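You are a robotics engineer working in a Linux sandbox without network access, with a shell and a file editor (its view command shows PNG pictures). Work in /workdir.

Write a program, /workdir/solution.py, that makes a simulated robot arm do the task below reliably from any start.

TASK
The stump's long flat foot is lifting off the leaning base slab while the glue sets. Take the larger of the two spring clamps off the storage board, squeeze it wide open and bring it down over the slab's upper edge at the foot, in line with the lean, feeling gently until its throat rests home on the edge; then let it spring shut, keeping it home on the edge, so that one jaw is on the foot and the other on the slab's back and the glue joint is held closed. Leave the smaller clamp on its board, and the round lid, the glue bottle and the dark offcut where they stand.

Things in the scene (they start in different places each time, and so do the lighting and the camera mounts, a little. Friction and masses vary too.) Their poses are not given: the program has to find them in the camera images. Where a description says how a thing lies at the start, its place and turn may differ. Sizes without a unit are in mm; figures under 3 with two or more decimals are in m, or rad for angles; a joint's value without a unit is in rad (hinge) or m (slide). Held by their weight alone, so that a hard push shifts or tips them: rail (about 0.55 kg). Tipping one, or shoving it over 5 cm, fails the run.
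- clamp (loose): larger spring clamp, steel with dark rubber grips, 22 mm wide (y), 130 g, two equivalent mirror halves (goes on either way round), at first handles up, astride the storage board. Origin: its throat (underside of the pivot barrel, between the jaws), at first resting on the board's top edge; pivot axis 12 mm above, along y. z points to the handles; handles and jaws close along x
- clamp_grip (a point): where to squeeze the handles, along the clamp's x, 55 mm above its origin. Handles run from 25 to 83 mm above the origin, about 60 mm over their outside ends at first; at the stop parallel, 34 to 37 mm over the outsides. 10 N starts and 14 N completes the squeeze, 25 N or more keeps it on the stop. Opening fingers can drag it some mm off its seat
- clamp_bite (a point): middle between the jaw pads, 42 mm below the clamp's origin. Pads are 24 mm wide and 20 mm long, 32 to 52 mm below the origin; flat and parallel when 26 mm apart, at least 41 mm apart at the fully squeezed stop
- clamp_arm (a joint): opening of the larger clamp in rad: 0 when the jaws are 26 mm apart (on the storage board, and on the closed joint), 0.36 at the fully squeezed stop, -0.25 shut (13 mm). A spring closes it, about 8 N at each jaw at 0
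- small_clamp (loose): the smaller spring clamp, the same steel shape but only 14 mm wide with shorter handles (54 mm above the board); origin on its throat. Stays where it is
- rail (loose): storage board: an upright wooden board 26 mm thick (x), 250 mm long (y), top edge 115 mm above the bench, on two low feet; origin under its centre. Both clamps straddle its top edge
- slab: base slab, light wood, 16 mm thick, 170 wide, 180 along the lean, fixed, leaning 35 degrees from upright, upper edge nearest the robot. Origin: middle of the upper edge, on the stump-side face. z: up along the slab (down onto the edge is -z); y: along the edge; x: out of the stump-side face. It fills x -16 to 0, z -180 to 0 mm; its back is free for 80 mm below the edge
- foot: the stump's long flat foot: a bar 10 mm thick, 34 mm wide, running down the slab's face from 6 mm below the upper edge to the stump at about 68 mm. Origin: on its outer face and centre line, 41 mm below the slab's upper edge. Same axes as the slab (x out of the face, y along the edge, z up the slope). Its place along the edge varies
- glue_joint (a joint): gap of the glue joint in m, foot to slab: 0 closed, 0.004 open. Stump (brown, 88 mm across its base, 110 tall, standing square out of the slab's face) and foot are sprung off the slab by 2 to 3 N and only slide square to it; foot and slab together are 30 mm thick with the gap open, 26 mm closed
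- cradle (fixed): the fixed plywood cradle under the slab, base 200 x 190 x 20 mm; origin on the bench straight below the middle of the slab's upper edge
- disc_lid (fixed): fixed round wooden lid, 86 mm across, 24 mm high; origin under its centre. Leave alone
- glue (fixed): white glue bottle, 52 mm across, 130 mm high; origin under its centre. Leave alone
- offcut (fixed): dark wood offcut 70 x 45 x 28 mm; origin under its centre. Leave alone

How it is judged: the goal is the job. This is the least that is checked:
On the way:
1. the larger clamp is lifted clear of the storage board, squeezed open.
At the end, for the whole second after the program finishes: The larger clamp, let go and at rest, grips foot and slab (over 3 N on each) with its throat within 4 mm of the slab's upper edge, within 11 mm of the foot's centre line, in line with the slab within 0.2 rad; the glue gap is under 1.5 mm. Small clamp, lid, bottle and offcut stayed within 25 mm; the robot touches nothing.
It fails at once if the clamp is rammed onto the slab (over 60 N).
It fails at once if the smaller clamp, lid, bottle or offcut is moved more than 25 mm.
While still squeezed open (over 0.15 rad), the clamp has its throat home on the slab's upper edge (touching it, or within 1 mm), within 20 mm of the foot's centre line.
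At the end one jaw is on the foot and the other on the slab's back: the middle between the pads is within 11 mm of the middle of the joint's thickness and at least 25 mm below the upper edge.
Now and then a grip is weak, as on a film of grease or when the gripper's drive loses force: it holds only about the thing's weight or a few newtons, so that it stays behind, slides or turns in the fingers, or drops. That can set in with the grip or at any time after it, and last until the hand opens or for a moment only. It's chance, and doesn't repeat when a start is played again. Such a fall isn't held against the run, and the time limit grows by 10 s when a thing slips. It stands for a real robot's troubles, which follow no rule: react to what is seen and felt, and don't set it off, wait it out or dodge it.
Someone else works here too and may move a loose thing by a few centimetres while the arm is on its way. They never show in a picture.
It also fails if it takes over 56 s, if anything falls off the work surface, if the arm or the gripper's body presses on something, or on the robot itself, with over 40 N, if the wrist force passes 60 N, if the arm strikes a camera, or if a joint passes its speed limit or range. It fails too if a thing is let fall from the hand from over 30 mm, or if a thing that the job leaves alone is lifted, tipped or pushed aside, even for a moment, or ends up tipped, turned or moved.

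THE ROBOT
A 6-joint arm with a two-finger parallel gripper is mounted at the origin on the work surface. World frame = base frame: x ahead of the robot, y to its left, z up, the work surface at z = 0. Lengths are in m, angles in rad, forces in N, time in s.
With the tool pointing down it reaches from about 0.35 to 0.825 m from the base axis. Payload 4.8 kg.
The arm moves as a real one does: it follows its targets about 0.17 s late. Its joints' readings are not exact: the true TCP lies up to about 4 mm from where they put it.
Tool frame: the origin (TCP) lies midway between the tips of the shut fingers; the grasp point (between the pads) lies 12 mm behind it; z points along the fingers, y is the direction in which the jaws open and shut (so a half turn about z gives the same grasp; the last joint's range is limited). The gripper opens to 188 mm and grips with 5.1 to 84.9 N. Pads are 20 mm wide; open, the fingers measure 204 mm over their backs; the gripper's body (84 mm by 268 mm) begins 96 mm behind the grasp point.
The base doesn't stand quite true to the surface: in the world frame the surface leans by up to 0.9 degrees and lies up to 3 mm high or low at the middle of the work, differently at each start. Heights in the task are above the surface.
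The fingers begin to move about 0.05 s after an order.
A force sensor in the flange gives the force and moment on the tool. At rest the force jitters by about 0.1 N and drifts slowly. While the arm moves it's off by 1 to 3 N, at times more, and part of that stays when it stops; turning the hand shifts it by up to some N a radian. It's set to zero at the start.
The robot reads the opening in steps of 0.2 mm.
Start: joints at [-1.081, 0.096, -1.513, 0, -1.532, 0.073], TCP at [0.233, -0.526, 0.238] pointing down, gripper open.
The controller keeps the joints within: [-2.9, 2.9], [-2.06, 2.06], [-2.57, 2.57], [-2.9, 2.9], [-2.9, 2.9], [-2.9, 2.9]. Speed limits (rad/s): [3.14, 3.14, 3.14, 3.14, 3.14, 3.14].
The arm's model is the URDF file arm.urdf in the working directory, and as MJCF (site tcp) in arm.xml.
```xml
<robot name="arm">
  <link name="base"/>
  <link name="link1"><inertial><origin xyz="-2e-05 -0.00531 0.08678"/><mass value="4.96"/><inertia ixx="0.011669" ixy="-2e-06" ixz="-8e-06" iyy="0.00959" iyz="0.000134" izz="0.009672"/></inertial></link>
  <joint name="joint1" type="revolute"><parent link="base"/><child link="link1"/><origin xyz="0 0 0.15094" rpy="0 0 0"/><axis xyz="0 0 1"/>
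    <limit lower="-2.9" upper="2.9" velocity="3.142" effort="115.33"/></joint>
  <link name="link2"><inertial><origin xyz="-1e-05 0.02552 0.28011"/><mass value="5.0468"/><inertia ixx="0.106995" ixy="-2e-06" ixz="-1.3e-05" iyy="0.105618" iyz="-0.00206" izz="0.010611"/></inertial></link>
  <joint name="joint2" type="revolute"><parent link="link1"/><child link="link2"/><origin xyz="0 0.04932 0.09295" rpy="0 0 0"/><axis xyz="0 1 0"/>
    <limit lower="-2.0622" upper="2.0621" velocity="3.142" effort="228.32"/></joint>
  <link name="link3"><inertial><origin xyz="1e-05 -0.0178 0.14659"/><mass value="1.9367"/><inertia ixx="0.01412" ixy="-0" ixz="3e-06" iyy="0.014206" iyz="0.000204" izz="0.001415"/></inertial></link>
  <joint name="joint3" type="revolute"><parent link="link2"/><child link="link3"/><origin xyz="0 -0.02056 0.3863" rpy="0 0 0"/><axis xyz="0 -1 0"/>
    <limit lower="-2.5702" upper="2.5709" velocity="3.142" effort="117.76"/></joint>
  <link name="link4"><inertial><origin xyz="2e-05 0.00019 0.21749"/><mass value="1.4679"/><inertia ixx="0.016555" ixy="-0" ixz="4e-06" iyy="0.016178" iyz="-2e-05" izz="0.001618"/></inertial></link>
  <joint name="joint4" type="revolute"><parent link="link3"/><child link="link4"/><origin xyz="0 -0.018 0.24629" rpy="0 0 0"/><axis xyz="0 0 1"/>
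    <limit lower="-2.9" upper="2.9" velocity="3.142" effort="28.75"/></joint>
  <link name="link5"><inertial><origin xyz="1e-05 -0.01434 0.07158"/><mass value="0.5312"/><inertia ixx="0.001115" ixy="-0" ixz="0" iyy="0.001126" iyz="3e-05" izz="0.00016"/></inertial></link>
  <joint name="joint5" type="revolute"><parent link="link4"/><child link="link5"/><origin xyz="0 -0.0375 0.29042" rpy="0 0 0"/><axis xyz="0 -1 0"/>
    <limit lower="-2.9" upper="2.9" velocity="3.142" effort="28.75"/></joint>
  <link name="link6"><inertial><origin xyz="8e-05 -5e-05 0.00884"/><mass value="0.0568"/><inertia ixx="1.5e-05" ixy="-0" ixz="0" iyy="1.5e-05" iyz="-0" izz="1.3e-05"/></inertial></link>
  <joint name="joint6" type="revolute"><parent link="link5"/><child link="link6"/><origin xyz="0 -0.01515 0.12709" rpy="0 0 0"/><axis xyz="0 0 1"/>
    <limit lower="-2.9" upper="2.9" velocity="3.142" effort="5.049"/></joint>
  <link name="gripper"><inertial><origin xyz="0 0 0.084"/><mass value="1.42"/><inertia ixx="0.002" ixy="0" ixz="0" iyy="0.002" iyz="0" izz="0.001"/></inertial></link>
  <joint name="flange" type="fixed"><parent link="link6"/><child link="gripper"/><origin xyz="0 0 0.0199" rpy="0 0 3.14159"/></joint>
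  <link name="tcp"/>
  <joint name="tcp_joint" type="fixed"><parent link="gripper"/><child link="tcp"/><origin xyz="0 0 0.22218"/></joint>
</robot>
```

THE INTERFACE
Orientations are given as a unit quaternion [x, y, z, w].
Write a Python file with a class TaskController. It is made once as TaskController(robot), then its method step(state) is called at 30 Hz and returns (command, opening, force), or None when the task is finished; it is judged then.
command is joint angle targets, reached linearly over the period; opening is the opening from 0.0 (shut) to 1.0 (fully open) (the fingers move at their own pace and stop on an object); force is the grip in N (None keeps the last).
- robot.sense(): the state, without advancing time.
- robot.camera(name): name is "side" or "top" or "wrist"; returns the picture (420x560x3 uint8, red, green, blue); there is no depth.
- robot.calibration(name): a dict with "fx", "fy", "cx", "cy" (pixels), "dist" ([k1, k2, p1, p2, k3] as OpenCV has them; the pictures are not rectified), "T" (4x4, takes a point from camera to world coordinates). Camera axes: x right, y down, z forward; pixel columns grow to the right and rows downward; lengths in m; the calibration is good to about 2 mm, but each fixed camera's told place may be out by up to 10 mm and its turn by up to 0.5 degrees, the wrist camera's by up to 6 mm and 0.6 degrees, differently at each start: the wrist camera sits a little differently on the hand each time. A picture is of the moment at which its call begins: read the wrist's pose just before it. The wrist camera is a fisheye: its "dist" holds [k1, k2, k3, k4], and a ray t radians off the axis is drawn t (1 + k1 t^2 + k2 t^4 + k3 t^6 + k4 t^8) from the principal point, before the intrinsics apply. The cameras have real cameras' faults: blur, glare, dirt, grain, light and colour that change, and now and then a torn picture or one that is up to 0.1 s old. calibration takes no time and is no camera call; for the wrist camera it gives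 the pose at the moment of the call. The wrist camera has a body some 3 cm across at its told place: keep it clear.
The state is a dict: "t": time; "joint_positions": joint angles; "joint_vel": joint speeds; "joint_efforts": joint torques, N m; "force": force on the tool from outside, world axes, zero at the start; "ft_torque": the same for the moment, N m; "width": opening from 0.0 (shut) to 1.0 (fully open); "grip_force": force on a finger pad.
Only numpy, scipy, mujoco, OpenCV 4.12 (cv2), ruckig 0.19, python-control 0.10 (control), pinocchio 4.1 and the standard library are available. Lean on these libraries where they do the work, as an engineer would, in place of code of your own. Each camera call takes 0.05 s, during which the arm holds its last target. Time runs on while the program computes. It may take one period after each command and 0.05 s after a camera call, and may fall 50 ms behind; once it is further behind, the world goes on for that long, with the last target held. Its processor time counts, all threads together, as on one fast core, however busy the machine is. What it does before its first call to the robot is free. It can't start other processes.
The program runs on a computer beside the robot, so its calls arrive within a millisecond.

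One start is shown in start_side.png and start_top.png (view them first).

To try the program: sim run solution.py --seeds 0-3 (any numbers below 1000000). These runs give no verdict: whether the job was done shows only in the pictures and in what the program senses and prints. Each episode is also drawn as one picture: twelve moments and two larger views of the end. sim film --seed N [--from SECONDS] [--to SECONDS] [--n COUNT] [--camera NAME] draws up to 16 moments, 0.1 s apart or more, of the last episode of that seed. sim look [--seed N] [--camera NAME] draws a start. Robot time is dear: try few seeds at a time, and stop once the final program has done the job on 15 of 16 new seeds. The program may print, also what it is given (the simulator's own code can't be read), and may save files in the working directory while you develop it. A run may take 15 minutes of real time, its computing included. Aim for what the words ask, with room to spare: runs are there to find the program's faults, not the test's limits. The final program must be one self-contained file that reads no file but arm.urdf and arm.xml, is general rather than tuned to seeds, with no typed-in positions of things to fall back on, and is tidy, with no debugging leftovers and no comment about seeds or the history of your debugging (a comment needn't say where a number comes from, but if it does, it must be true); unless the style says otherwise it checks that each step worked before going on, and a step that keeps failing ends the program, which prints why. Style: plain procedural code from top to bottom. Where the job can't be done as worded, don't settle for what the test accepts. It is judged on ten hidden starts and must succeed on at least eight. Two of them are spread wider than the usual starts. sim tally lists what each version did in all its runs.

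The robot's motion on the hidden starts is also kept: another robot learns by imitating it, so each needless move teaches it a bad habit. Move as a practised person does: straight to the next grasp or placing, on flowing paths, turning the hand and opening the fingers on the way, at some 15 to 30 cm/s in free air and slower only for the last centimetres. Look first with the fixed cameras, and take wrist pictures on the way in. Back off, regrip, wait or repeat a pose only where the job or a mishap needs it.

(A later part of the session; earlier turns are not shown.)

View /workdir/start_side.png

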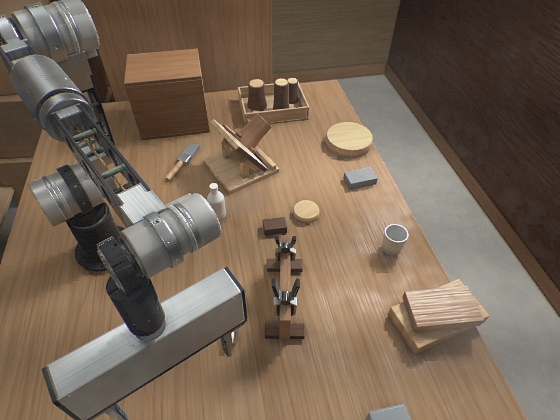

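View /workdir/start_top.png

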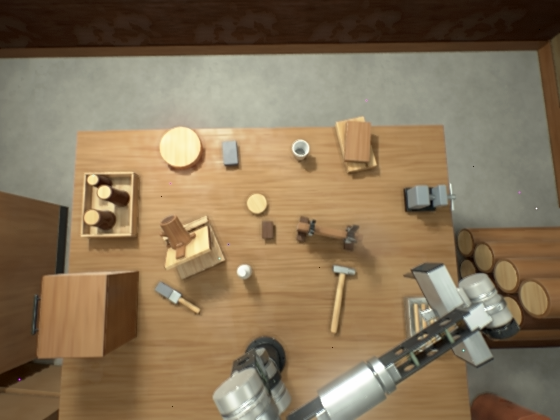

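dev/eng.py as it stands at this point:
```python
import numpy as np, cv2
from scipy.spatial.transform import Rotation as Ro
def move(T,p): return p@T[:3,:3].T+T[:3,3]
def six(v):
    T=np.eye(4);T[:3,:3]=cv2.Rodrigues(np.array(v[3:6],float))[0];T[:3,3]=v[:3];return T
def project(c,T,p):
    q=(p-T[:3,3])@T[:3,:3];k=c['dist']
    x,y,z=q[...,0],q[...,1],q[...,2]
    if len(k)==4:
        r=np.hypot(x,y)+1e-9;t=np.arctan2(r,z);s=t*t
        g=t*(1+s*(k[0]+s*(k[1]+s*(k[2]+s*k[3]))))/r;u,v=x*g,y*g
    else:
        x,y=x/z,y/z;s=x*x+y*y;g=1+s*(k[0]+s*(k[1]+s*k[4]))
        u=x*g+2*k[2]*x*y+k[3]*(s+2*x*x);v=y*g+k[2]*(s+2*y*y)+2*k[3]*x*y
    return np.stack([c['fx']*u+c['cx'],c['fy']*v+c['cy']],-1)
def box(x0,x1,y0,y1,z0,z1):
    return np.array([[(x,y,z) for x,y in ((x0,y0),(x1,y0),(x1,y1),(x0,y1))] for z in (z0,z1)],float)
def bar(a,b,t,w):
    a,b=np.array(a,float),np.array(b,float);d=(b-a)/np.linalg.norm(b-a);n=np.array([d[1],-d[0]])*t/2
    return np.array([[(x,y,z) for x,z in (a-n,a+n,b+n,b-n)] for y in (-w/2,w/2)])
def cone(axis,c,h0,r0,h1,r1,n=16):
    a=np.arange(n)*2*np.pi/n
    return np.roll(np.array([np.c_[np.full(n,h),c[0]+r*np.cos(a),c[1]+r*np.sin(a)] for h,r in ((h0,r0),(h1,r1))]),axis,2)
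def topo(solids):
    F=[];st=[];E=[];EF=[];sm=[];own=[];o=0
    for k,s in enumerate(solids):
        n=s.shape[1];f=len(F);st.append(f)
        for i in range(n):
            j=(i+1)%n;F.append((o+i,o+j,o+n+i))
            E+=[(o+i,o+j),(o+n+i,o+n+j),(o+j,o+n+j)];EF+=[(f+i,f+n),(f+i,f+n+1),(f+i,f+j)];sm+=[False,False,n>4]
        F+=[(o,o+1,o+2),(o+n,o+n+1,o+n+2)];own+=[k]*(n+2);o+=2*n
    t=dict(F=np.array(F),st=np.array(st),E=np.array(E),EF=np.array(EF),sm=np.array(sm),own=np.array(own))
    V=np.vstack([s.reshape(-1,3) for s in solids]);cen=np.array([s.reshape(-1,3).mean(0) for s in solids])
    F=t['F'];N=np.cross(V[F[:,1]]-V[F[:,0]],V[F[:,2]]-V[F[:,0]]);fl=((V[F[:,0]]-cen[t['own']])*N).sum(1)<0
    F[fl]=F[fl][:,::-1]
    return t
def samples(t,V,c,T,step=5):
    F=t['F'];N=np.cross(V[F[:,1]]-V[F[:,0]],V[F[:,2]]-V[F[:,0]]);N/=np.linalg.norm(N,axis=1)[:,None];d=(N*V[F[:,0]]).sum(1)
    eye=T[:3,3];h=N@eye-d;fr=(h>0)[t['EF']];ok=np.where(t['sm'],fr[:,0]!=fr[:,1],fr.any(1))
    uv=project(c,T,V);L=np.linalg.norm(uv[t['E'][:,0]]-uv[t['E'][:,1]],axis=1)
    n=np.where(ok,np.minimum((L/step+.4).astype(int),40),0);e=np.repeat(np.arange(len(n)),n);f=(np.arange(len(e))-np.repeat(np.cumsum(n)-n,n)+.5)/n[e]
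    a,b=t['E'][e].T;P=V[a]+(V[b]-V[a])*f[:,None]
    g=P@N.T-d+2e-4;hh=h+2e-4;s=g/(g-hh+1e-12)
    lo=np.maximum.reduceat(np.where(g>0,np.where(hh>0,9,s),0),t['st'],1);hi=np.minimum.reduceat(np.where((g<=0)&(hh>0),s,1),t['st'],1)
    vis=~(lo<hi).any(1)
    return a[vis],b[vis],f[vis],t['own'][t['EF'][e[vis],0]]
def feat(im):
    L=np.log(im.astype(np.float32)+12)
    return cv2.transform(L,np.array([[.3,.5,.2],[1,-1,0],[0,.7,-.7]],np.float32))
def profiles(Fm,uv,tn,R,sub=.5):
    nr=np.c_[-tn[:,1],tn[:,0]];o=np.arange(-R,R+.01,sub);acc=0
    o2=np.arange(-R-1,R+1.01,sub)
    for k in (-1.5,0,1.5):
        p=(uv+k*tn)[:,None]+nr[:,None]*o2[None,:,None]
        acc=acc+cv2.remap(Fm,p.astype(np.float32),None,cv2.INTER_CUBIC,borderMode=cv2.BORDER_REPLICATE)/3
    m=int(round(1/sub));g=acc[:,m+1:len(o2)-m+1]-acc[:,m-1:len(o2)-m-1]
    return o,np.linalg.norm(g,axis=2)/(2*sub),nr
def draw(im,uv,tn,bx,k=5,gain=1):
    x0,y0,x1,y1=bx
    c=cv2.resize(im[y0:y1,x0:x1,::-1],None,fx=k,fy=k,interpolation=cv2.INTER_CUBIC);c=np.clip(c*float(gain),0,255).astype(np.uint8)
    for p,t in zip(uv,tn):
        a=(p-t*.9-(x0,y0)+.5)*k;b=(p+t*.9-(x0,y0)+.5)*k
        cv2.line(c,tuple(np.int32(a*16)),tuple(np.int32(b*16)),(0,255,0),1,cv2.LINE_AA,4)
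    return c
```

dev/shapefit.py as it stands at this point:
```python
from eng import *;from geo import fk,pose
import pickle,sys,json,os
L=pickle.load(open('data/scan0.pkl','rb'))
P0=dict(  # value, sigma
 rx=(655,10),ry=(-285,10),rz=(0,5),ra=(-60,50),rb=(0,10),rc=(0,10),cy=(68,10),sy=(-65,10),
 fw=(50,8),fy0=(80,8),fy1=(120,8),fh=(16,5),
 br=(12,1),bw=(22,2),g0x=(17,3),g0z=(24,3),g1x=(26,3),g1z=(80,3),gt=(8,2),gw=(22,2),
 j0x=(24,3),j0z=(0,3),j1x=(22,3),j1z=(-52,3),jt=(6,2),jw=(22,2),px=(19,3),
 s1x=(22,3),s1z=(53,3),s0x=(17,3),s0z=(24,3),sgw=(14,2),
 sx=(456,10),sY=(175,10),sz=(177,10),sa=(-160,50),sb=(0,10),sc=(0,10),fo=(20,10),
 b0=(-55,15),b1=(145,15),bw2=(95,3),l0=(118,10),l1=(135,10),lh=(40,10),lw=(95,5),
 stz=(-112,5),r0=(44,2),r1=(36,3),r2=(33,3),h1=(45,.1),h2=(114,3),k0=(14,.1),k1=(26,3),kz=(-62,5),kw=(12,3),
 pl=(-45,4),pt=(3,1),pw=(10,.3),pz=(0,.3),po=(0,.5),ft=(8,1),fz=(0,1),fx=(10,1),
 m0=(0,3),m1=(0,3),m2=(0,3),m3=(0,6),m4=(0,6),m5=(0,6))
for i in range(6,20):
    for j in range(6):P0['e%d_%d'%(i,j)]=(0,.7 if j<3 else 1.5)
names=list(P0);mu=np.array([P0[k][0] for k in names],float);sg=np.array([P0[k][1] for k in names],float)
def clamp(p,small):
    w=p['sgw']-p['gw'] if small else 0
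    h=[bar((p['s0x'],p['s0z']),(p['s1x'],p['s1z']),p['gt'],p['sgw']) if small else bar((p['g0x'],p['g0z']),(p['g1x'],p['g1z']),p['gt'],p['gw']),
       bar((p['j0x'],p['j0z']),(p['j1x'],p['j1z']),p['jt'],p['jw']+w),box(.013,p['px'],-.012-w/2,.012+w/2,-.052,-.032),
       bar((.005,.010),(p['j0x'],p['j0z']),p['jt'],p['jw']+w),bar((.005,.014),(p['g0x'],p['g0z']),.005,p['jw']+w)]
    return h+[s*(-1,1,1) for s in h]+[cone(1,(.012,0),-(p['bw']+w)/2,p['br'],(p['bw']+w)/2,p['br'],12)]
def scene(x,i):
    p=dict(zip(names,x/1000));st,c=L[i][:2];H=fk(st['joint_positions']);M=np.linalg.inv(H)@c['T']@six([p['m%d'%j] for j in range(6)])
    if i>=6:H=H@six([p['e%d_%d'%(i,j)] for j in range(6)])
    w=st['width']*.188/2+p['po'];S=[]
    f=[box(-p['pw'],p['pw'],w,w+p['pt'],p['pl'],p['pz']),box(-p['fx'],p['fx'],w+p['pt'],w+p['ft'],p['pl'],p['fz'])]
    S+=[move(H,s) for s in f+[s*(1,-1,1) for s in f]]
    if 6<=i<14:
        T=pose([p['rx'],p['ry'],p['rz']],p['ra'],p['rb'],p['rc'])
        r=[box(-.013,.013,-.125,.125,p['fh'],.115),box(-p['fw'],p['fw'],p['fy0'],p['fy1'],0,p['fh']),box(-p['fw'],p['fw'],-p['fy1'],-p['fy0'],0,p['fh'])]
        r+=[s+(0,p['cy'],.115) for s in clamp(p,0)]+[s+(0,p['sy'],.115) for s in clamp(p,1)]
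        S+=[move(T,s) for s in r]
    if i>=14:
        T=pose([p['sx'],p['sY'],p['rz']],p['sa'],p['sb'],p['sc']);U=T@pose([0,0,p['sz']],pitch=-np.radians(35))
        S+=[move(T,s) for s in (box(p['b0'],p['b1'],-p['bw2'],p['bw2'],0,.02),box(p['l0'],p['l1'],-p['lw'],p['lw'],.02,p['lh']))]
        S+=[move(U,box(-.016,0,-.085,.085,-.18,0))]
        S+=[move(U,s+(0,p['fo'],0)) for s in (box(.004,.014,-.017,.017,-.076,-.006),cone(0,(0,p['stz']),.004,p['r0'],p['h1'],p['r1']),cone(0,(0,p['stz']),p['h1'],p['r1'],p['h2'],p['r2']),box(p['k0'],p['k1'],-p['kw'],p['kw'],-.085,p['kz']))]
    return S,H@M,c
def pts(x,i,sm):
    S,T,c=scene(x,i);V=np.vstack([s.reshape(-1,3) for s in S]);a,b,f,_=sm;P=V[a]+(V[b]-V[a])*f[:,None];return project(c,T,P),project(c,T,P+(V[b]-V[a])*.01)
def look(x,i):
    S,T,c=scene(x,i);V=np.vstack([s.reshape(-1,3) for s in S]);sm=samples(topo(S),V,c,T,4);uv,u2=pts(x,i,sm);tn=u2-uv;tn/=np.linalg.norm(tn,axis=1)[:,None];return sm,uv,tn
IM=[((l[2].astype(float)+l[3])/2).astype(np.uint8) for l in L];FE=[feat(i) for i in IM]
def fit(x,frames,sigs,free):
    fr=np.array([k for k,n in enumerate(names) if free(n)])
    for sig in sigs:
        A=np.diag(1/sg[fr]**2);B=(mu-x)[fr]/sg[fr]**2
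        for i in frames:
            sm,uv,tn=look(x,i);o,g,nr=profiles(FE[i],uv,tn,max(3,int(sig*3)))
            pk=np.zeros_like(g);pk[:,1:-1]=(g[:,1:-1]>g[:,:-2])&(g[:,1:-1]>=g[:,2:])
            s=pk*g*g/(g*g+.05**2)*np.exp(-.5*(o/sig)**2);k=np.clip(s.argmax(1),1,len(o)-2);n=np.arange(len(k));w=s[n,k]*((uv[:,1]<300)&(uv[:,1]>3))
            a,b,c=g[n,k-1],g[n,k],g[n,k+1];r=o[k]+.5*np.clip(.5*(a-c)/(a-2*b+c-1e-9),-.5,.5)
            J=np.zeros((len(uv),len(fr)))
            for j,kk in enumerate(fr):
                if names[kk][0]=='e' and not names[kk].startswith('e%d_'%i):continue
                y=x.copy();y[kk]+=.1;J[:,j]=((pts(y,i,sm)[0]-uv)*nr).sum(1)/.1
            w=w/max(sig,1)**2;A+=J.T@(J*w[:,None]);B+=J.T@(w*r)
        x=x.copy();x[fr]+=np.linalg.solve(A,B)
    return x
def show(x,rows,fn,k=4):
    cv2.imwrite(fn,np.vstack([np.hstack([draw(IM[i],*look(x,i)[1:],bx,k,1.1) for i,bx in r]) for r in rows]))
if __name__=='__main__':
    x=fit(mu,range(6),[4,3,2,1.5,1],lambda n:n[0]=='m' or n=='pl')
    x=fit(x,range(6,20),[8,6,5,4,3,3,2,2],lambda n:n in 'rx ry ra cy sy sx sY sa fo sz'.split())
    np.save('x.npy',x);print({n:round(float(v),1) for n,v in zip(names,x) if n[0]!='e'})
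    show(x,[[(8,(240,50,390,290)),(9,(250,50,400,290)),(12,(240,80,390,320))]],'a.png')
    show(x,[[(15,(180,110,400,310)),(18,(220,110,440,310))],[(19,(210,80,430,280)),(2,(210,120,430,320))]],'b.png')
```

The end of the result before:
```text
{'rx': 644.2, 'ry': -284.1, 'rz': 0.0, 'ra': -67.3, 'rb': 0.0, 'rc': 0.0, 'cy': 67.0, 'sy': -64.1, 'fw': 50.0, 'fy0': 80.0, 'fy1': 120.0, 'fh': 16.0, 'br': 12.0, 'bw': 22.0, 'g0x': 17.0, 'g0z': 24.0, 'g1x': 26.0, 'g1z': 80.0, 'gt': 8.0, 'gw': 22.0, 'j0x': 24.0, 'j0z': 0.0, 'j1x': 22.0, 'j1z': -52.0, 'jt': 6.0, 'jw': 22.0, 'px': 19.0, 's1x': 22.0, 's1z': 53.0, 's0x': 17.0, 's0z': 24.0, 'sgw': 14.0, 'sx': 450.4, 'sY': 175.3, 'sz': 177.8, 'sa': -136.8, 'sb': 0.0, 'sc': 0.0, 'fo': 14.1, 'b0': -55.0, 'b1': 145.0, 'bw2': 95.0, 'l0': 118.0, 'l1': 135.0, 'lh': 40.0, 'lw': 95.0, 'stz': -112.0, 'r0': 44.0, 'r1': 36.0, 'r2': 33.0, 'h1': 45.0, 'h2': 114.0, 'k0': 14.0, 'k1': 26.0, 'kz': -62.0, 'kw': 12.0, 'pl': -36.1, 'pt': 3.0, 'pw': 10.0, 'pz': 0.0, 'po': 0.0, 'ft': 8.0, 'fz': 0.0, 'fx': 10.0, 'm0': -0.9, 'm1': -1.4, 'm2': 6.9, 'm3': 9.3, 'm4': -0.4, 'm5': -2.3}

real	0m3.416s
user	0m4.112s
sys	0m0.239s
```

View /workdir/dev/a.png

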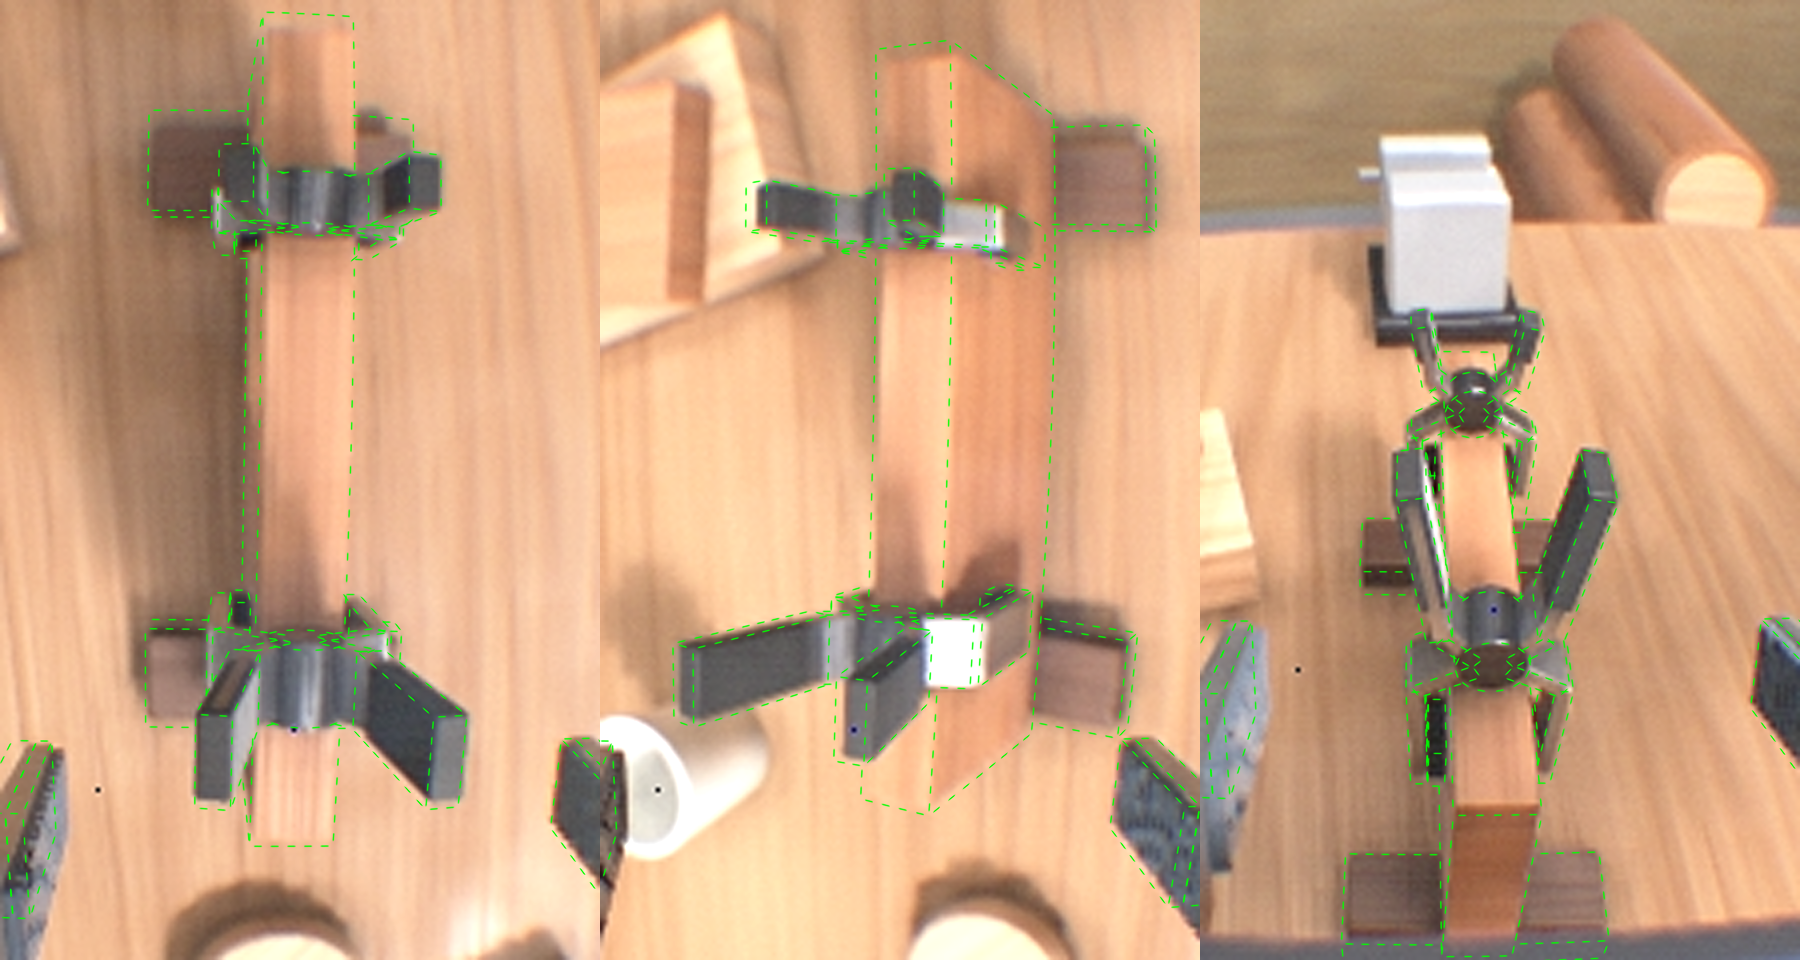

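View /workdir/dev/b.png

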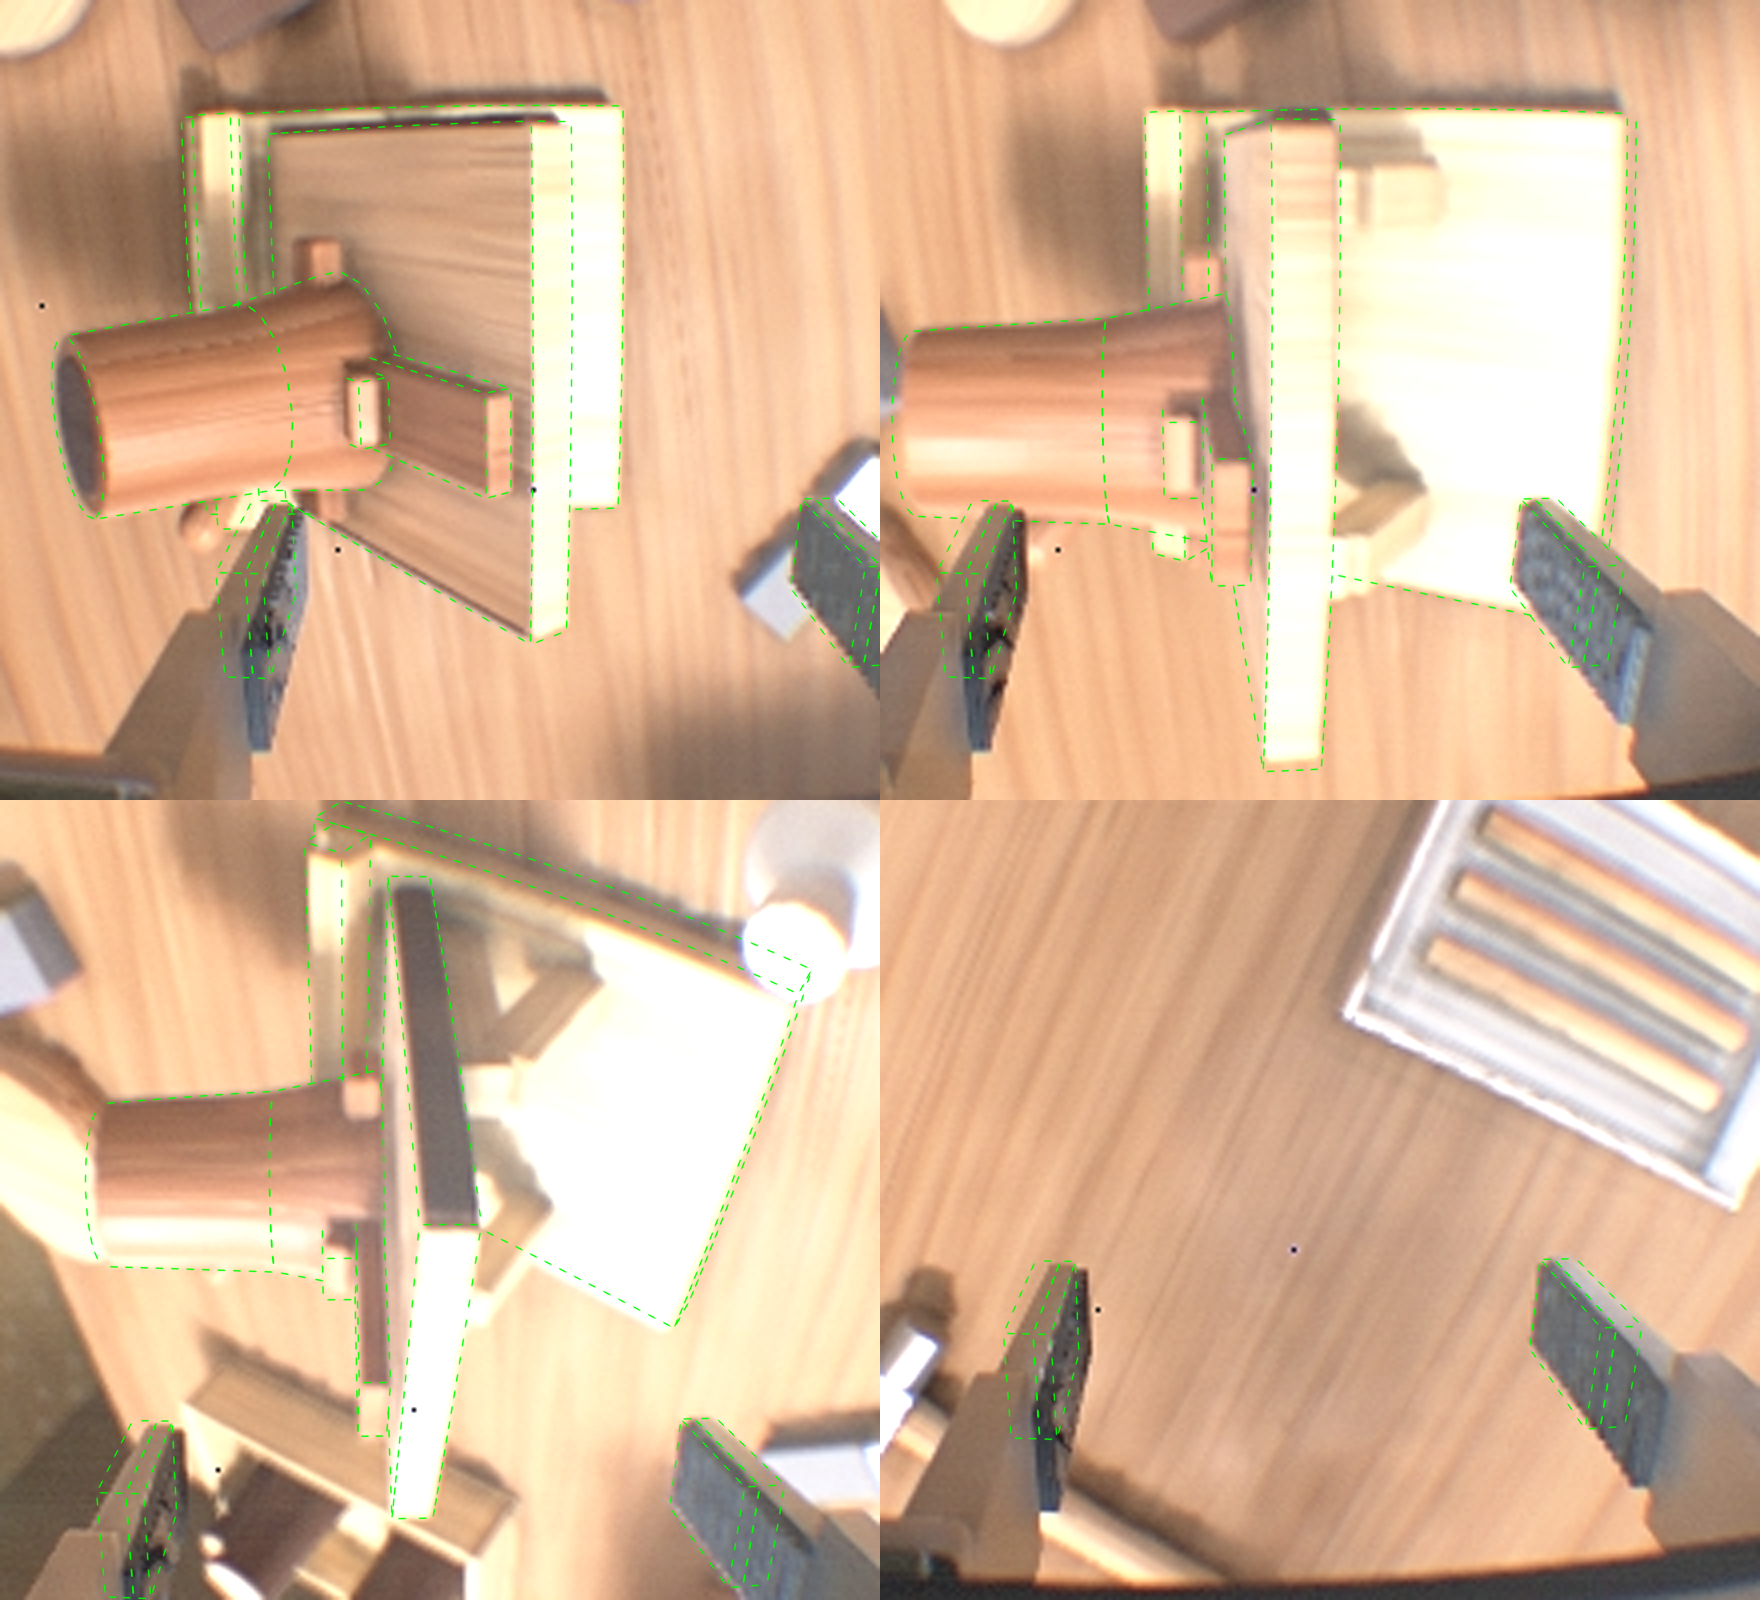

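```bash
cd /workdir/dev; python3 - <<'E'
import re
s=open('eng.py').read()
s=s.replace("    L=np.log(im.astype(np.float32)+12)\n","    L=im.astype(np.float32);L=L/(cv2.blur(L,(41,41))+12)\n")
open('eng.py','w').write(s)
s=open('shapefit.py').read()
s=s.replace("pl=(-45,4)","pl=(-58,4),fl=(-55,4),ft2=(9,3),ft3=(15,3),fx2=(13,3),fi=(4,2),pw2=(10,1),fx3=(10,1)").replace("pz=(0,.3)","pz=(0,1)").replace("pw=(10,.3)","pw=(10,.5)").replace("po=(0,.5)","po=(0,1)")
s=s.replace("f=[box(-p['pw'],p['pw'],w,w+p['pt'],p['pl'],p['pz']),box(-p['fx'],p['fx'],w+p['pt'],w+p['ft'],p['pl'],p['fz'])]",
"f=[np.array([box(-p['pw2'],p['pw2'],w,w+p['pt'],p['pl'],0)[0],box(-p['pw'],p['pw'],w,w+p['pt'],0,p['pz'])[1]]),np.array([box(-p['fx3'],p['fx3'],w+p['pt'],w+p['ft2'],p['pl'],0)[0],box(-p['fx'],p['fx'],w+p['pt'],w+p['ft'],0,p['fz'])[1]]),box(-p['fx2'],p['fx2'],w+p['fi'],w+p['ft3'],-.1,p['fl'])]")
s=s.replace("    x=fit(mu,range(6),[4,3,2,1.5,1],lambda n:n[0]=='m' or n=='pl')\n","    x=mu\n")
s=s.replace("    np.save(","""    x=fit(x,range(20),[3,3,2,2],lambda n:n in 'rx ry rz rb rc ra cy sy sx sY sa sb sc fo sz pl fl'.split() or n[0] in 'me')
    x=fit(x,range(20),[2,2,2,1.5,1.5,1.5,1,1,1,.7,.7],lambda n:True)
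    np.save(""").replace("(2,(210,120,430,320))","(2,(210,120,430,320))").replace("print({n","print(np.round(x[-84:].reshape(-1,6),1));print({n")
open('shapefit.py','w').write(s)
E
time python3 shapefit.py
```

View /workdir/dev/b.png

```text
[[-0.6  0.1  0.1 -0.4 -0.8  0.3]
 [ 0.2 -0.1  0.  -0.2 -0.1  0.1]
 [ 0.6 -0.4 -0.3 -0.3  0.4 -0. ]
 [ 0.8 -1.2 -1.2 -0.2 -0.1 -1. ]
 [ 0.1  0.3  0.1 -0.5  0.5  0.5]
 [-0.2  0.2 -0.3  0.8  0.1  0.8]
 [-0.3  0.3 -0.4  0.6 -0.2  1. ]
 [-0.2 -0.1  0.1 -0.2 -0.3  0.3]
 [-0.2 -0.6 -0.3  1.3  0.1  0.5]
 [ 0.  -0.   0.3  0.8 -0.2  0.4]
 [ 0.2 -0.7  0.5  1.6  0.6  0.6]
 [-1.   1.2 -0.3 -1.4 -1.7  0.7]
 [-0.5  0.6 -0.1 -0.9 -1.5  0.9]
 [ 1.4 -0.4 -0.6 -1.9  1.8 -0.7]]
{'rx': 642.5, 'ry': -283.1, 'rz': -0.7, 'ra': -65.5, 'rb': 4.1, 'rc': 1.1, 'cy': 67.2, 'sy': -67.3, 'fw': 49.5, 'fy0': 83.0, 'fy1': 116.8, 'fh': 17.7, 'br': 11.1, 'bw': 25.4, 'g0x': 18.4, 'g0z': 29.0, 'g1x': 27.2, 'g1z': 80.3, 'gt': 8.2, 'gw': 20.7, 'j0x': 24.7, 'j0z': -3.3, 'j1x': 21.9, 'j1z': -49.8, 'jt': 5.5, 'jw': 21.4, 'px': 19.6, 's1x': 22.2, 's1z': 52.4, 's0x': 18.4, 's0z': 28.9, 'sgw': 13.3, 'sx': 448.5, 'sY': 176.2, 'sz': 178.0, 'sa': -135.2, 'sb': 4.3, 'sc': -2.4, 'fo': 16.0, 'b0': -55.6, 'b1': 145.4, 'bw2': 95.5, 'l0': 116.1, 'l1': 132.6, 'lh': 42.7, 'lw': 96.0, 'stz': -117.3, 'r0': 44.1, 'r1': 36.1, 'r2': 33.6, 'h1': 45.0, 'h2': 114.0, 'k0': 14.0, 'k1': 25.7, 'kz': -70.2, 'kw': 12.1, 'pl': -53.7, 'fl': -56.2, 'ft2': 8.7, 'ft3': 12.0, 'fx2': 14.0, 'fi': 3.2, 'pw2': 10.1, 'fx3': 9.8, 'pt': 1.4, 'pw': 9.6, 'pz': -2.5, 'po': 1.5, 'ft': 7.3, 'fz': -1.1, 'fx': 9.1, 'm0': -2.7, 'm1': 0.5, 'm2': 0.5, 'm3': 11.0, 'm4': 6.6, 'm5': -5.3}

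real	0m15.121s
user	0m52.834s
sys	0m0.172s
```

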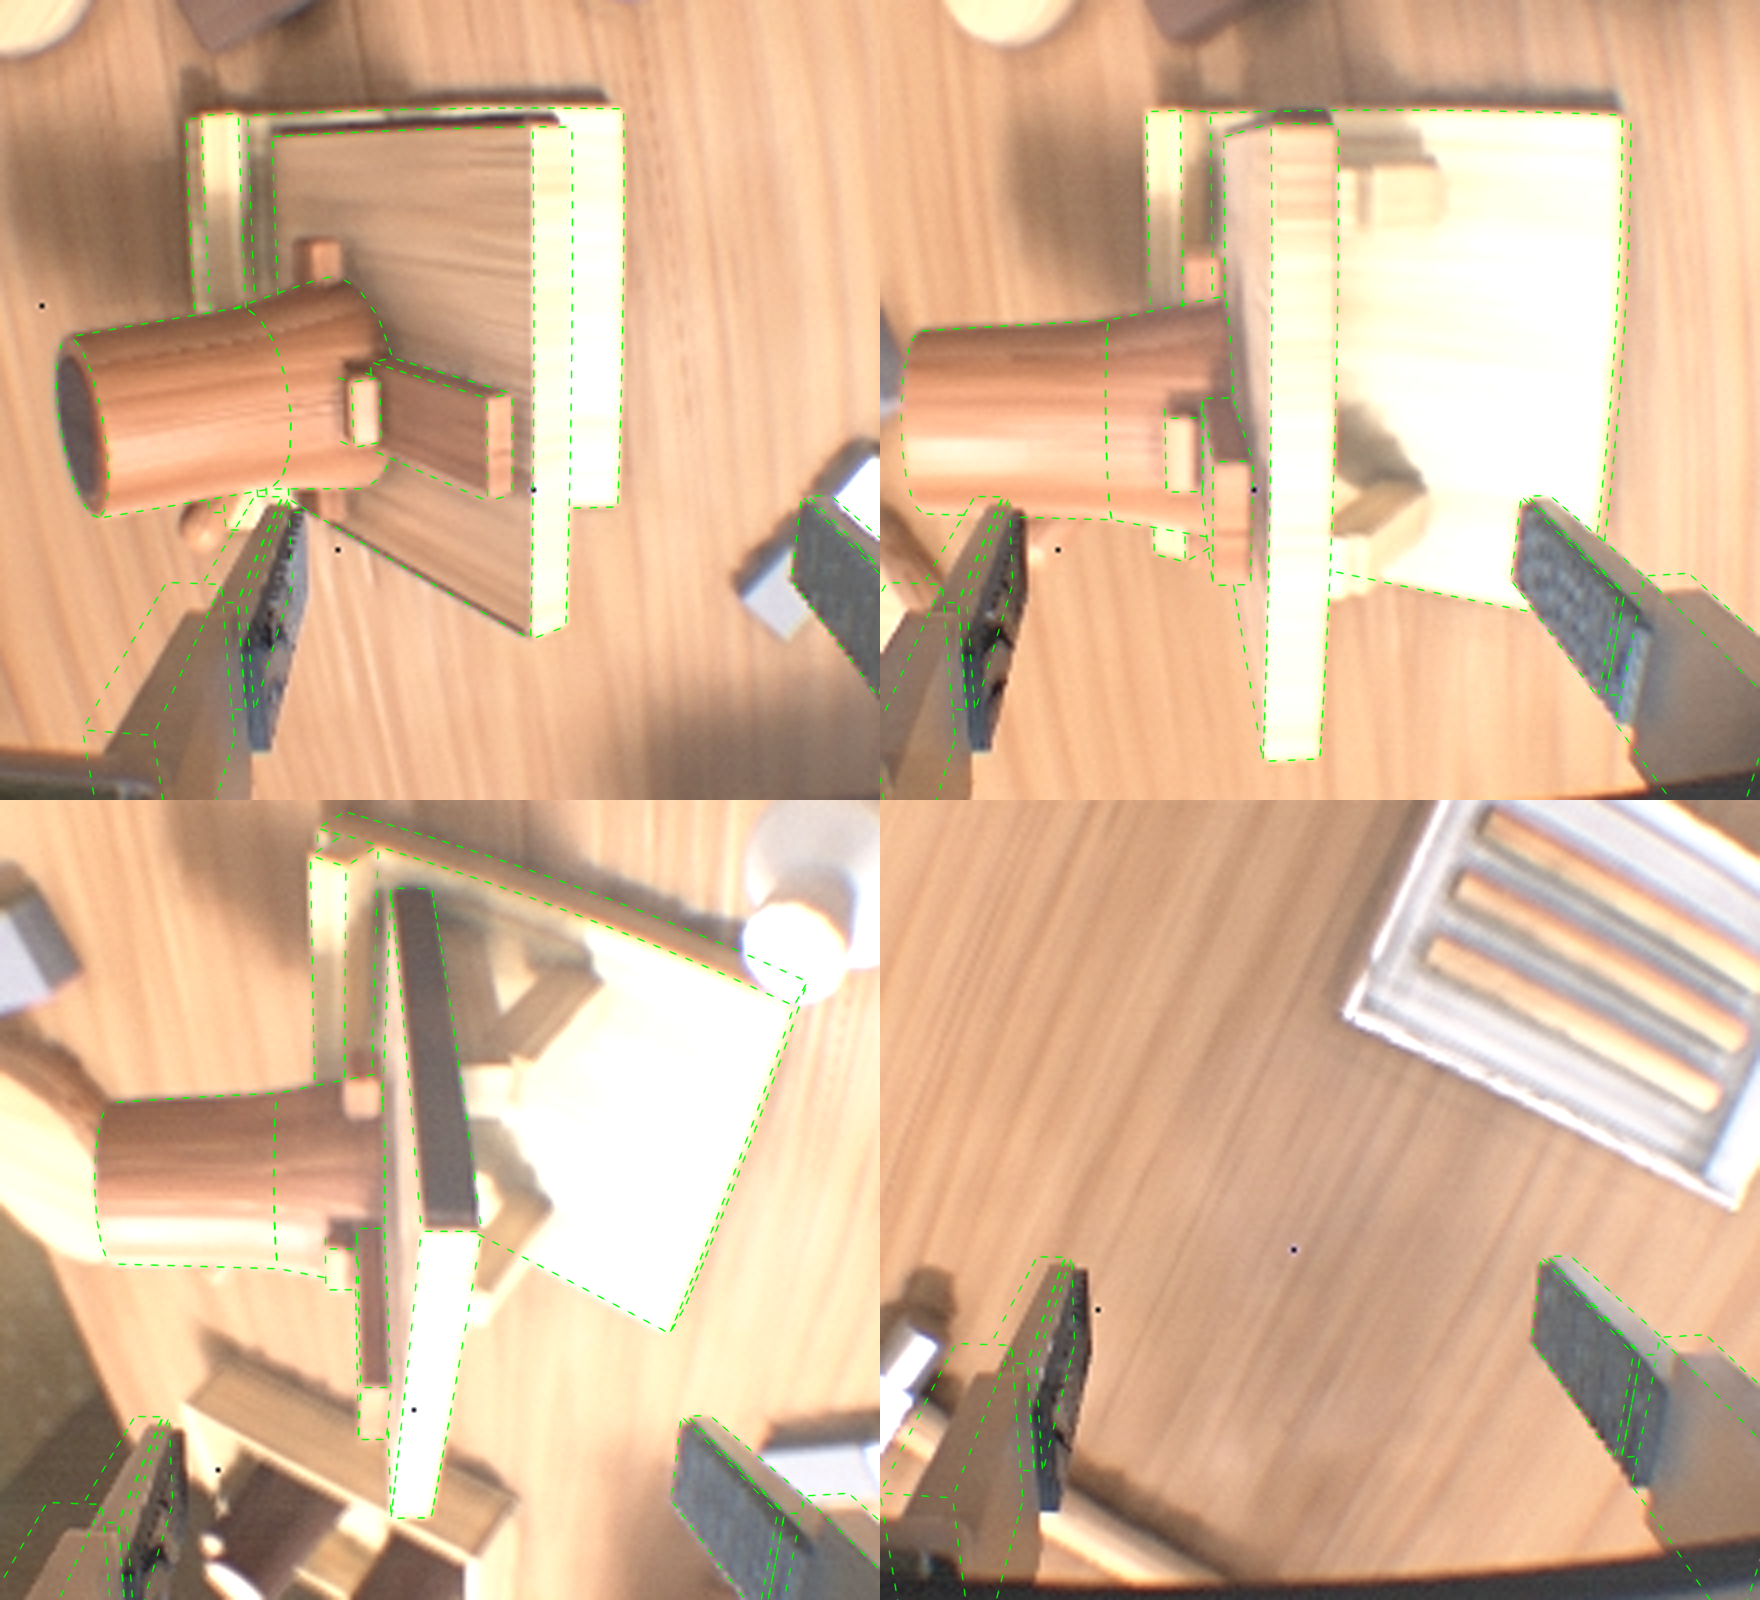

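```bash
cd /workdir/dev; export OMP_NUM_THREADS=1 OPENBLAS_NUM_THREADS=1; cat > fing.py <<'E'
from shapefit import *
import shapefit
from scipy.optimize import least_squares
x=np.load('x.npy')
for n in 'pl fl ft2 ft3 fx2 fi pw2 fx3 pt pw pz po ft fz fx'.split(): x[names.index(n)]=mu[names.index(n)]
_l=shapefit.look
def lk(x,i):
    sm,uv,tn=_l(x,i);k=(sm[3]>=6)&~((uv[:,1]>232)&((uv[:,0]<260)|(uv[:,0]>375)));return tuple(s[k] for s in sm),uv[k],tn[k]
shapefit.look=lk
x=fit(x,range(6,20),[1.5,1.5,1,1,1,.7,.7],lambda n:True)
print({n:round(float(v),1) for n,v in zip(names,x) if n[0]!='e'})
O={'padtip_top':[(0,-1,381,86),(0,1,1466,70),(7,-1,628,1137),(7,1,1254,1130),(4,1,953,611)],
'padtip_bot':[(0,1,1450,162),(7,1,1242,1226)],
'root_top_in':[(0,-1,243,250),(0,1,1650,213),(7,-1,568,1316),(7,1,1402,1290)],
'root_top_out':[(0,-1,230,248),(0,1,1663,208),(7,-1,553,1316),(7,1,1417,1283)],
'root_bot_in':[(0,-1,276,366),(0,1,1615,318),(7,-1,586,1436),(7,1,1374,1402)],
'root_bot_out':[(0,-1,252,368),(0,1,1634,318),(7,-1,563,1436),(7,1,1396,1402)],
'metal_out':[(0,-1,345,76),(7,-1,590,1131),(7,1,1287,1124),(4,-1,902,606),(4,1,990,602)],
'seg_out':[(0,-1,168,200),(0,1,1714,164),(7,-1,487,1266),(7,1,1475,1239)],
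'seg_in':[(0,-1,215,202),(0,1,1675,168),(7,-1,535,1266),(7,1,1432,1240)]}
m=np.array([x[names.index('m%d'%j)] for j in range(6)])
c=L[0][1];M0=np.linalg.inv(fk(L[0][0]['joint_positions']))@c['T']
def res(v):
    r=list((v[:6]-m)/[1,1,1,3,3,3]*.5);M=M0@six(v[:6]/1000)
    for k,(n,o) in enumerate(O.items()):
        p=v[6+3*k:9+3*k]/1000
        for i,s,X,Y in o:
            r+=list(project(c,M,np.array([p[0],s*(p[1]+L[i][0]['width']*.094),p[2]]))-(129.5+X/5,219.5+(Y%525)/5))
    return np.array(r)
s=least_squares(res,np.r_[m,np.zeros(27)]);print(np.round(s.x[:6],1),np.round(s.fun,1))
for k,n in enumerate(O):print(n,np.round(s.x[6+3*k:9+3*k],1))
np.save('x2.npy',x)
E
python3 fing.py
```

```text
{'rx': 643.8, 'ry': -283.3, 'rz': 0.1, 'ra': -73.8, 'rb': 4.6, 'rc': 4.4, 'cy': 67.1, 'sy': -67.8, 'fw': 49.8, 'fy0': 83.3, 'fy1': 117.3, 'fh': 17.0, 'br': 11.2, 'bw': 25.5, 'g0x': 18.5, 'g0z': 29.9, 'g1x': 27.3, 'g1z': 80.7, 'gt': 8.2, 'gw': 20.8, 'j0x': 24.8, 'j0z': -3.3, 'j1x': 22.0, 'j1z': -50.5, 'jt': 5.4, 'jw': 21.5, 'px': 19.7, 's1x': 22.2, 's1z': 52.8, 's0x': 18.4, 's0z': 28.7, 'sgw': 13.4, 'sx': 450.1, 'sY': 176.2, 'sz': 178.7, 'sa': -141.9, 'sb': 6.6, 'sc': 4.2, 'fo': 16.1, 'b0': -56.0, 'b1': 145.5, 'bw2': 95.9, 'l0': 116.0, 'l1': 132.7, 'lh': 43.4, 'lw': 96.4, 'stz': -117.3, 'r0': 44.0, 'r1': 36.3, 'r2': 34.0, 'h1': 45.0, 'h2': 114.3, 'k0': 14.0, 'k1': 25.9, 'kz': -70.6, 'kw': 12.2, 'pl': -58.0, 'fl': -55.0, 'ft2': 9.0, 'ft3': 15.0, 'fx2': 13.0, 'fi': 4.0, 'pw2': 10.0, 'fx3': 10.0, 'pt': 3.0, 'pw': 10.0, 'pz': 0.0, 'po': 0.0, 'ft': 8.0, 'fz': 0.0, 'fx': 10.0, 'm0': -4.9, 'm1': -2.0, 'm2': -2.0, 'm3': 6.2, 'm4': 6.7, 'm5': 3.7}
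[-4.4 -1.9 -2.   6.2  8.1  5.9] [ 0.2  0.  -0.  -0.   0.2  0.4 -0.3 -0.2 -0.1  0.1  0.1  0.2 -0.2 -0.2
 -0.   0.   0.   0.1 -0.  -0.1  0.3  0.2  0.  -0.1 -0.1  0.   0.2 -0.1
 -0.  -0.  -0.   0.1  0.  -0.6  0.1  0.5 -0.2 -0.   0.2  0.2 -0.  -0.3
 -0.4  0.2  0.1 -0.3  0.2  0.  -0.1  0.1 -0.3  0.2  0.1  0.4 -0.3 -0.
 -0.4 -0.5  0.4 -0.2  0.6  0.3  0.   0.1 -0.2  0.   0.1 -0.   0.4 -0.1
 -0.2  0.1 -0.1 -0.1  0.1 -0.1 -0.   0.1]
padtip_top [ 9.2  0.2 -5.3]
padtip_bot [-8.9  0.4 -4.7]
root_top_in [  8.3   0.9 -64.9]
root_top_out [  9.2   2.5 -65.8]
root_bot_in [ -9.2   0.1 -64.2]
root_bot_out [ -8.7   2.9 -65.6]
metal_out [ 9.4  7.1 -2.6]
seg_out [ 15.9   9.6 -67. ]
seg_in [ 14.6   4.5 -64. ]
```

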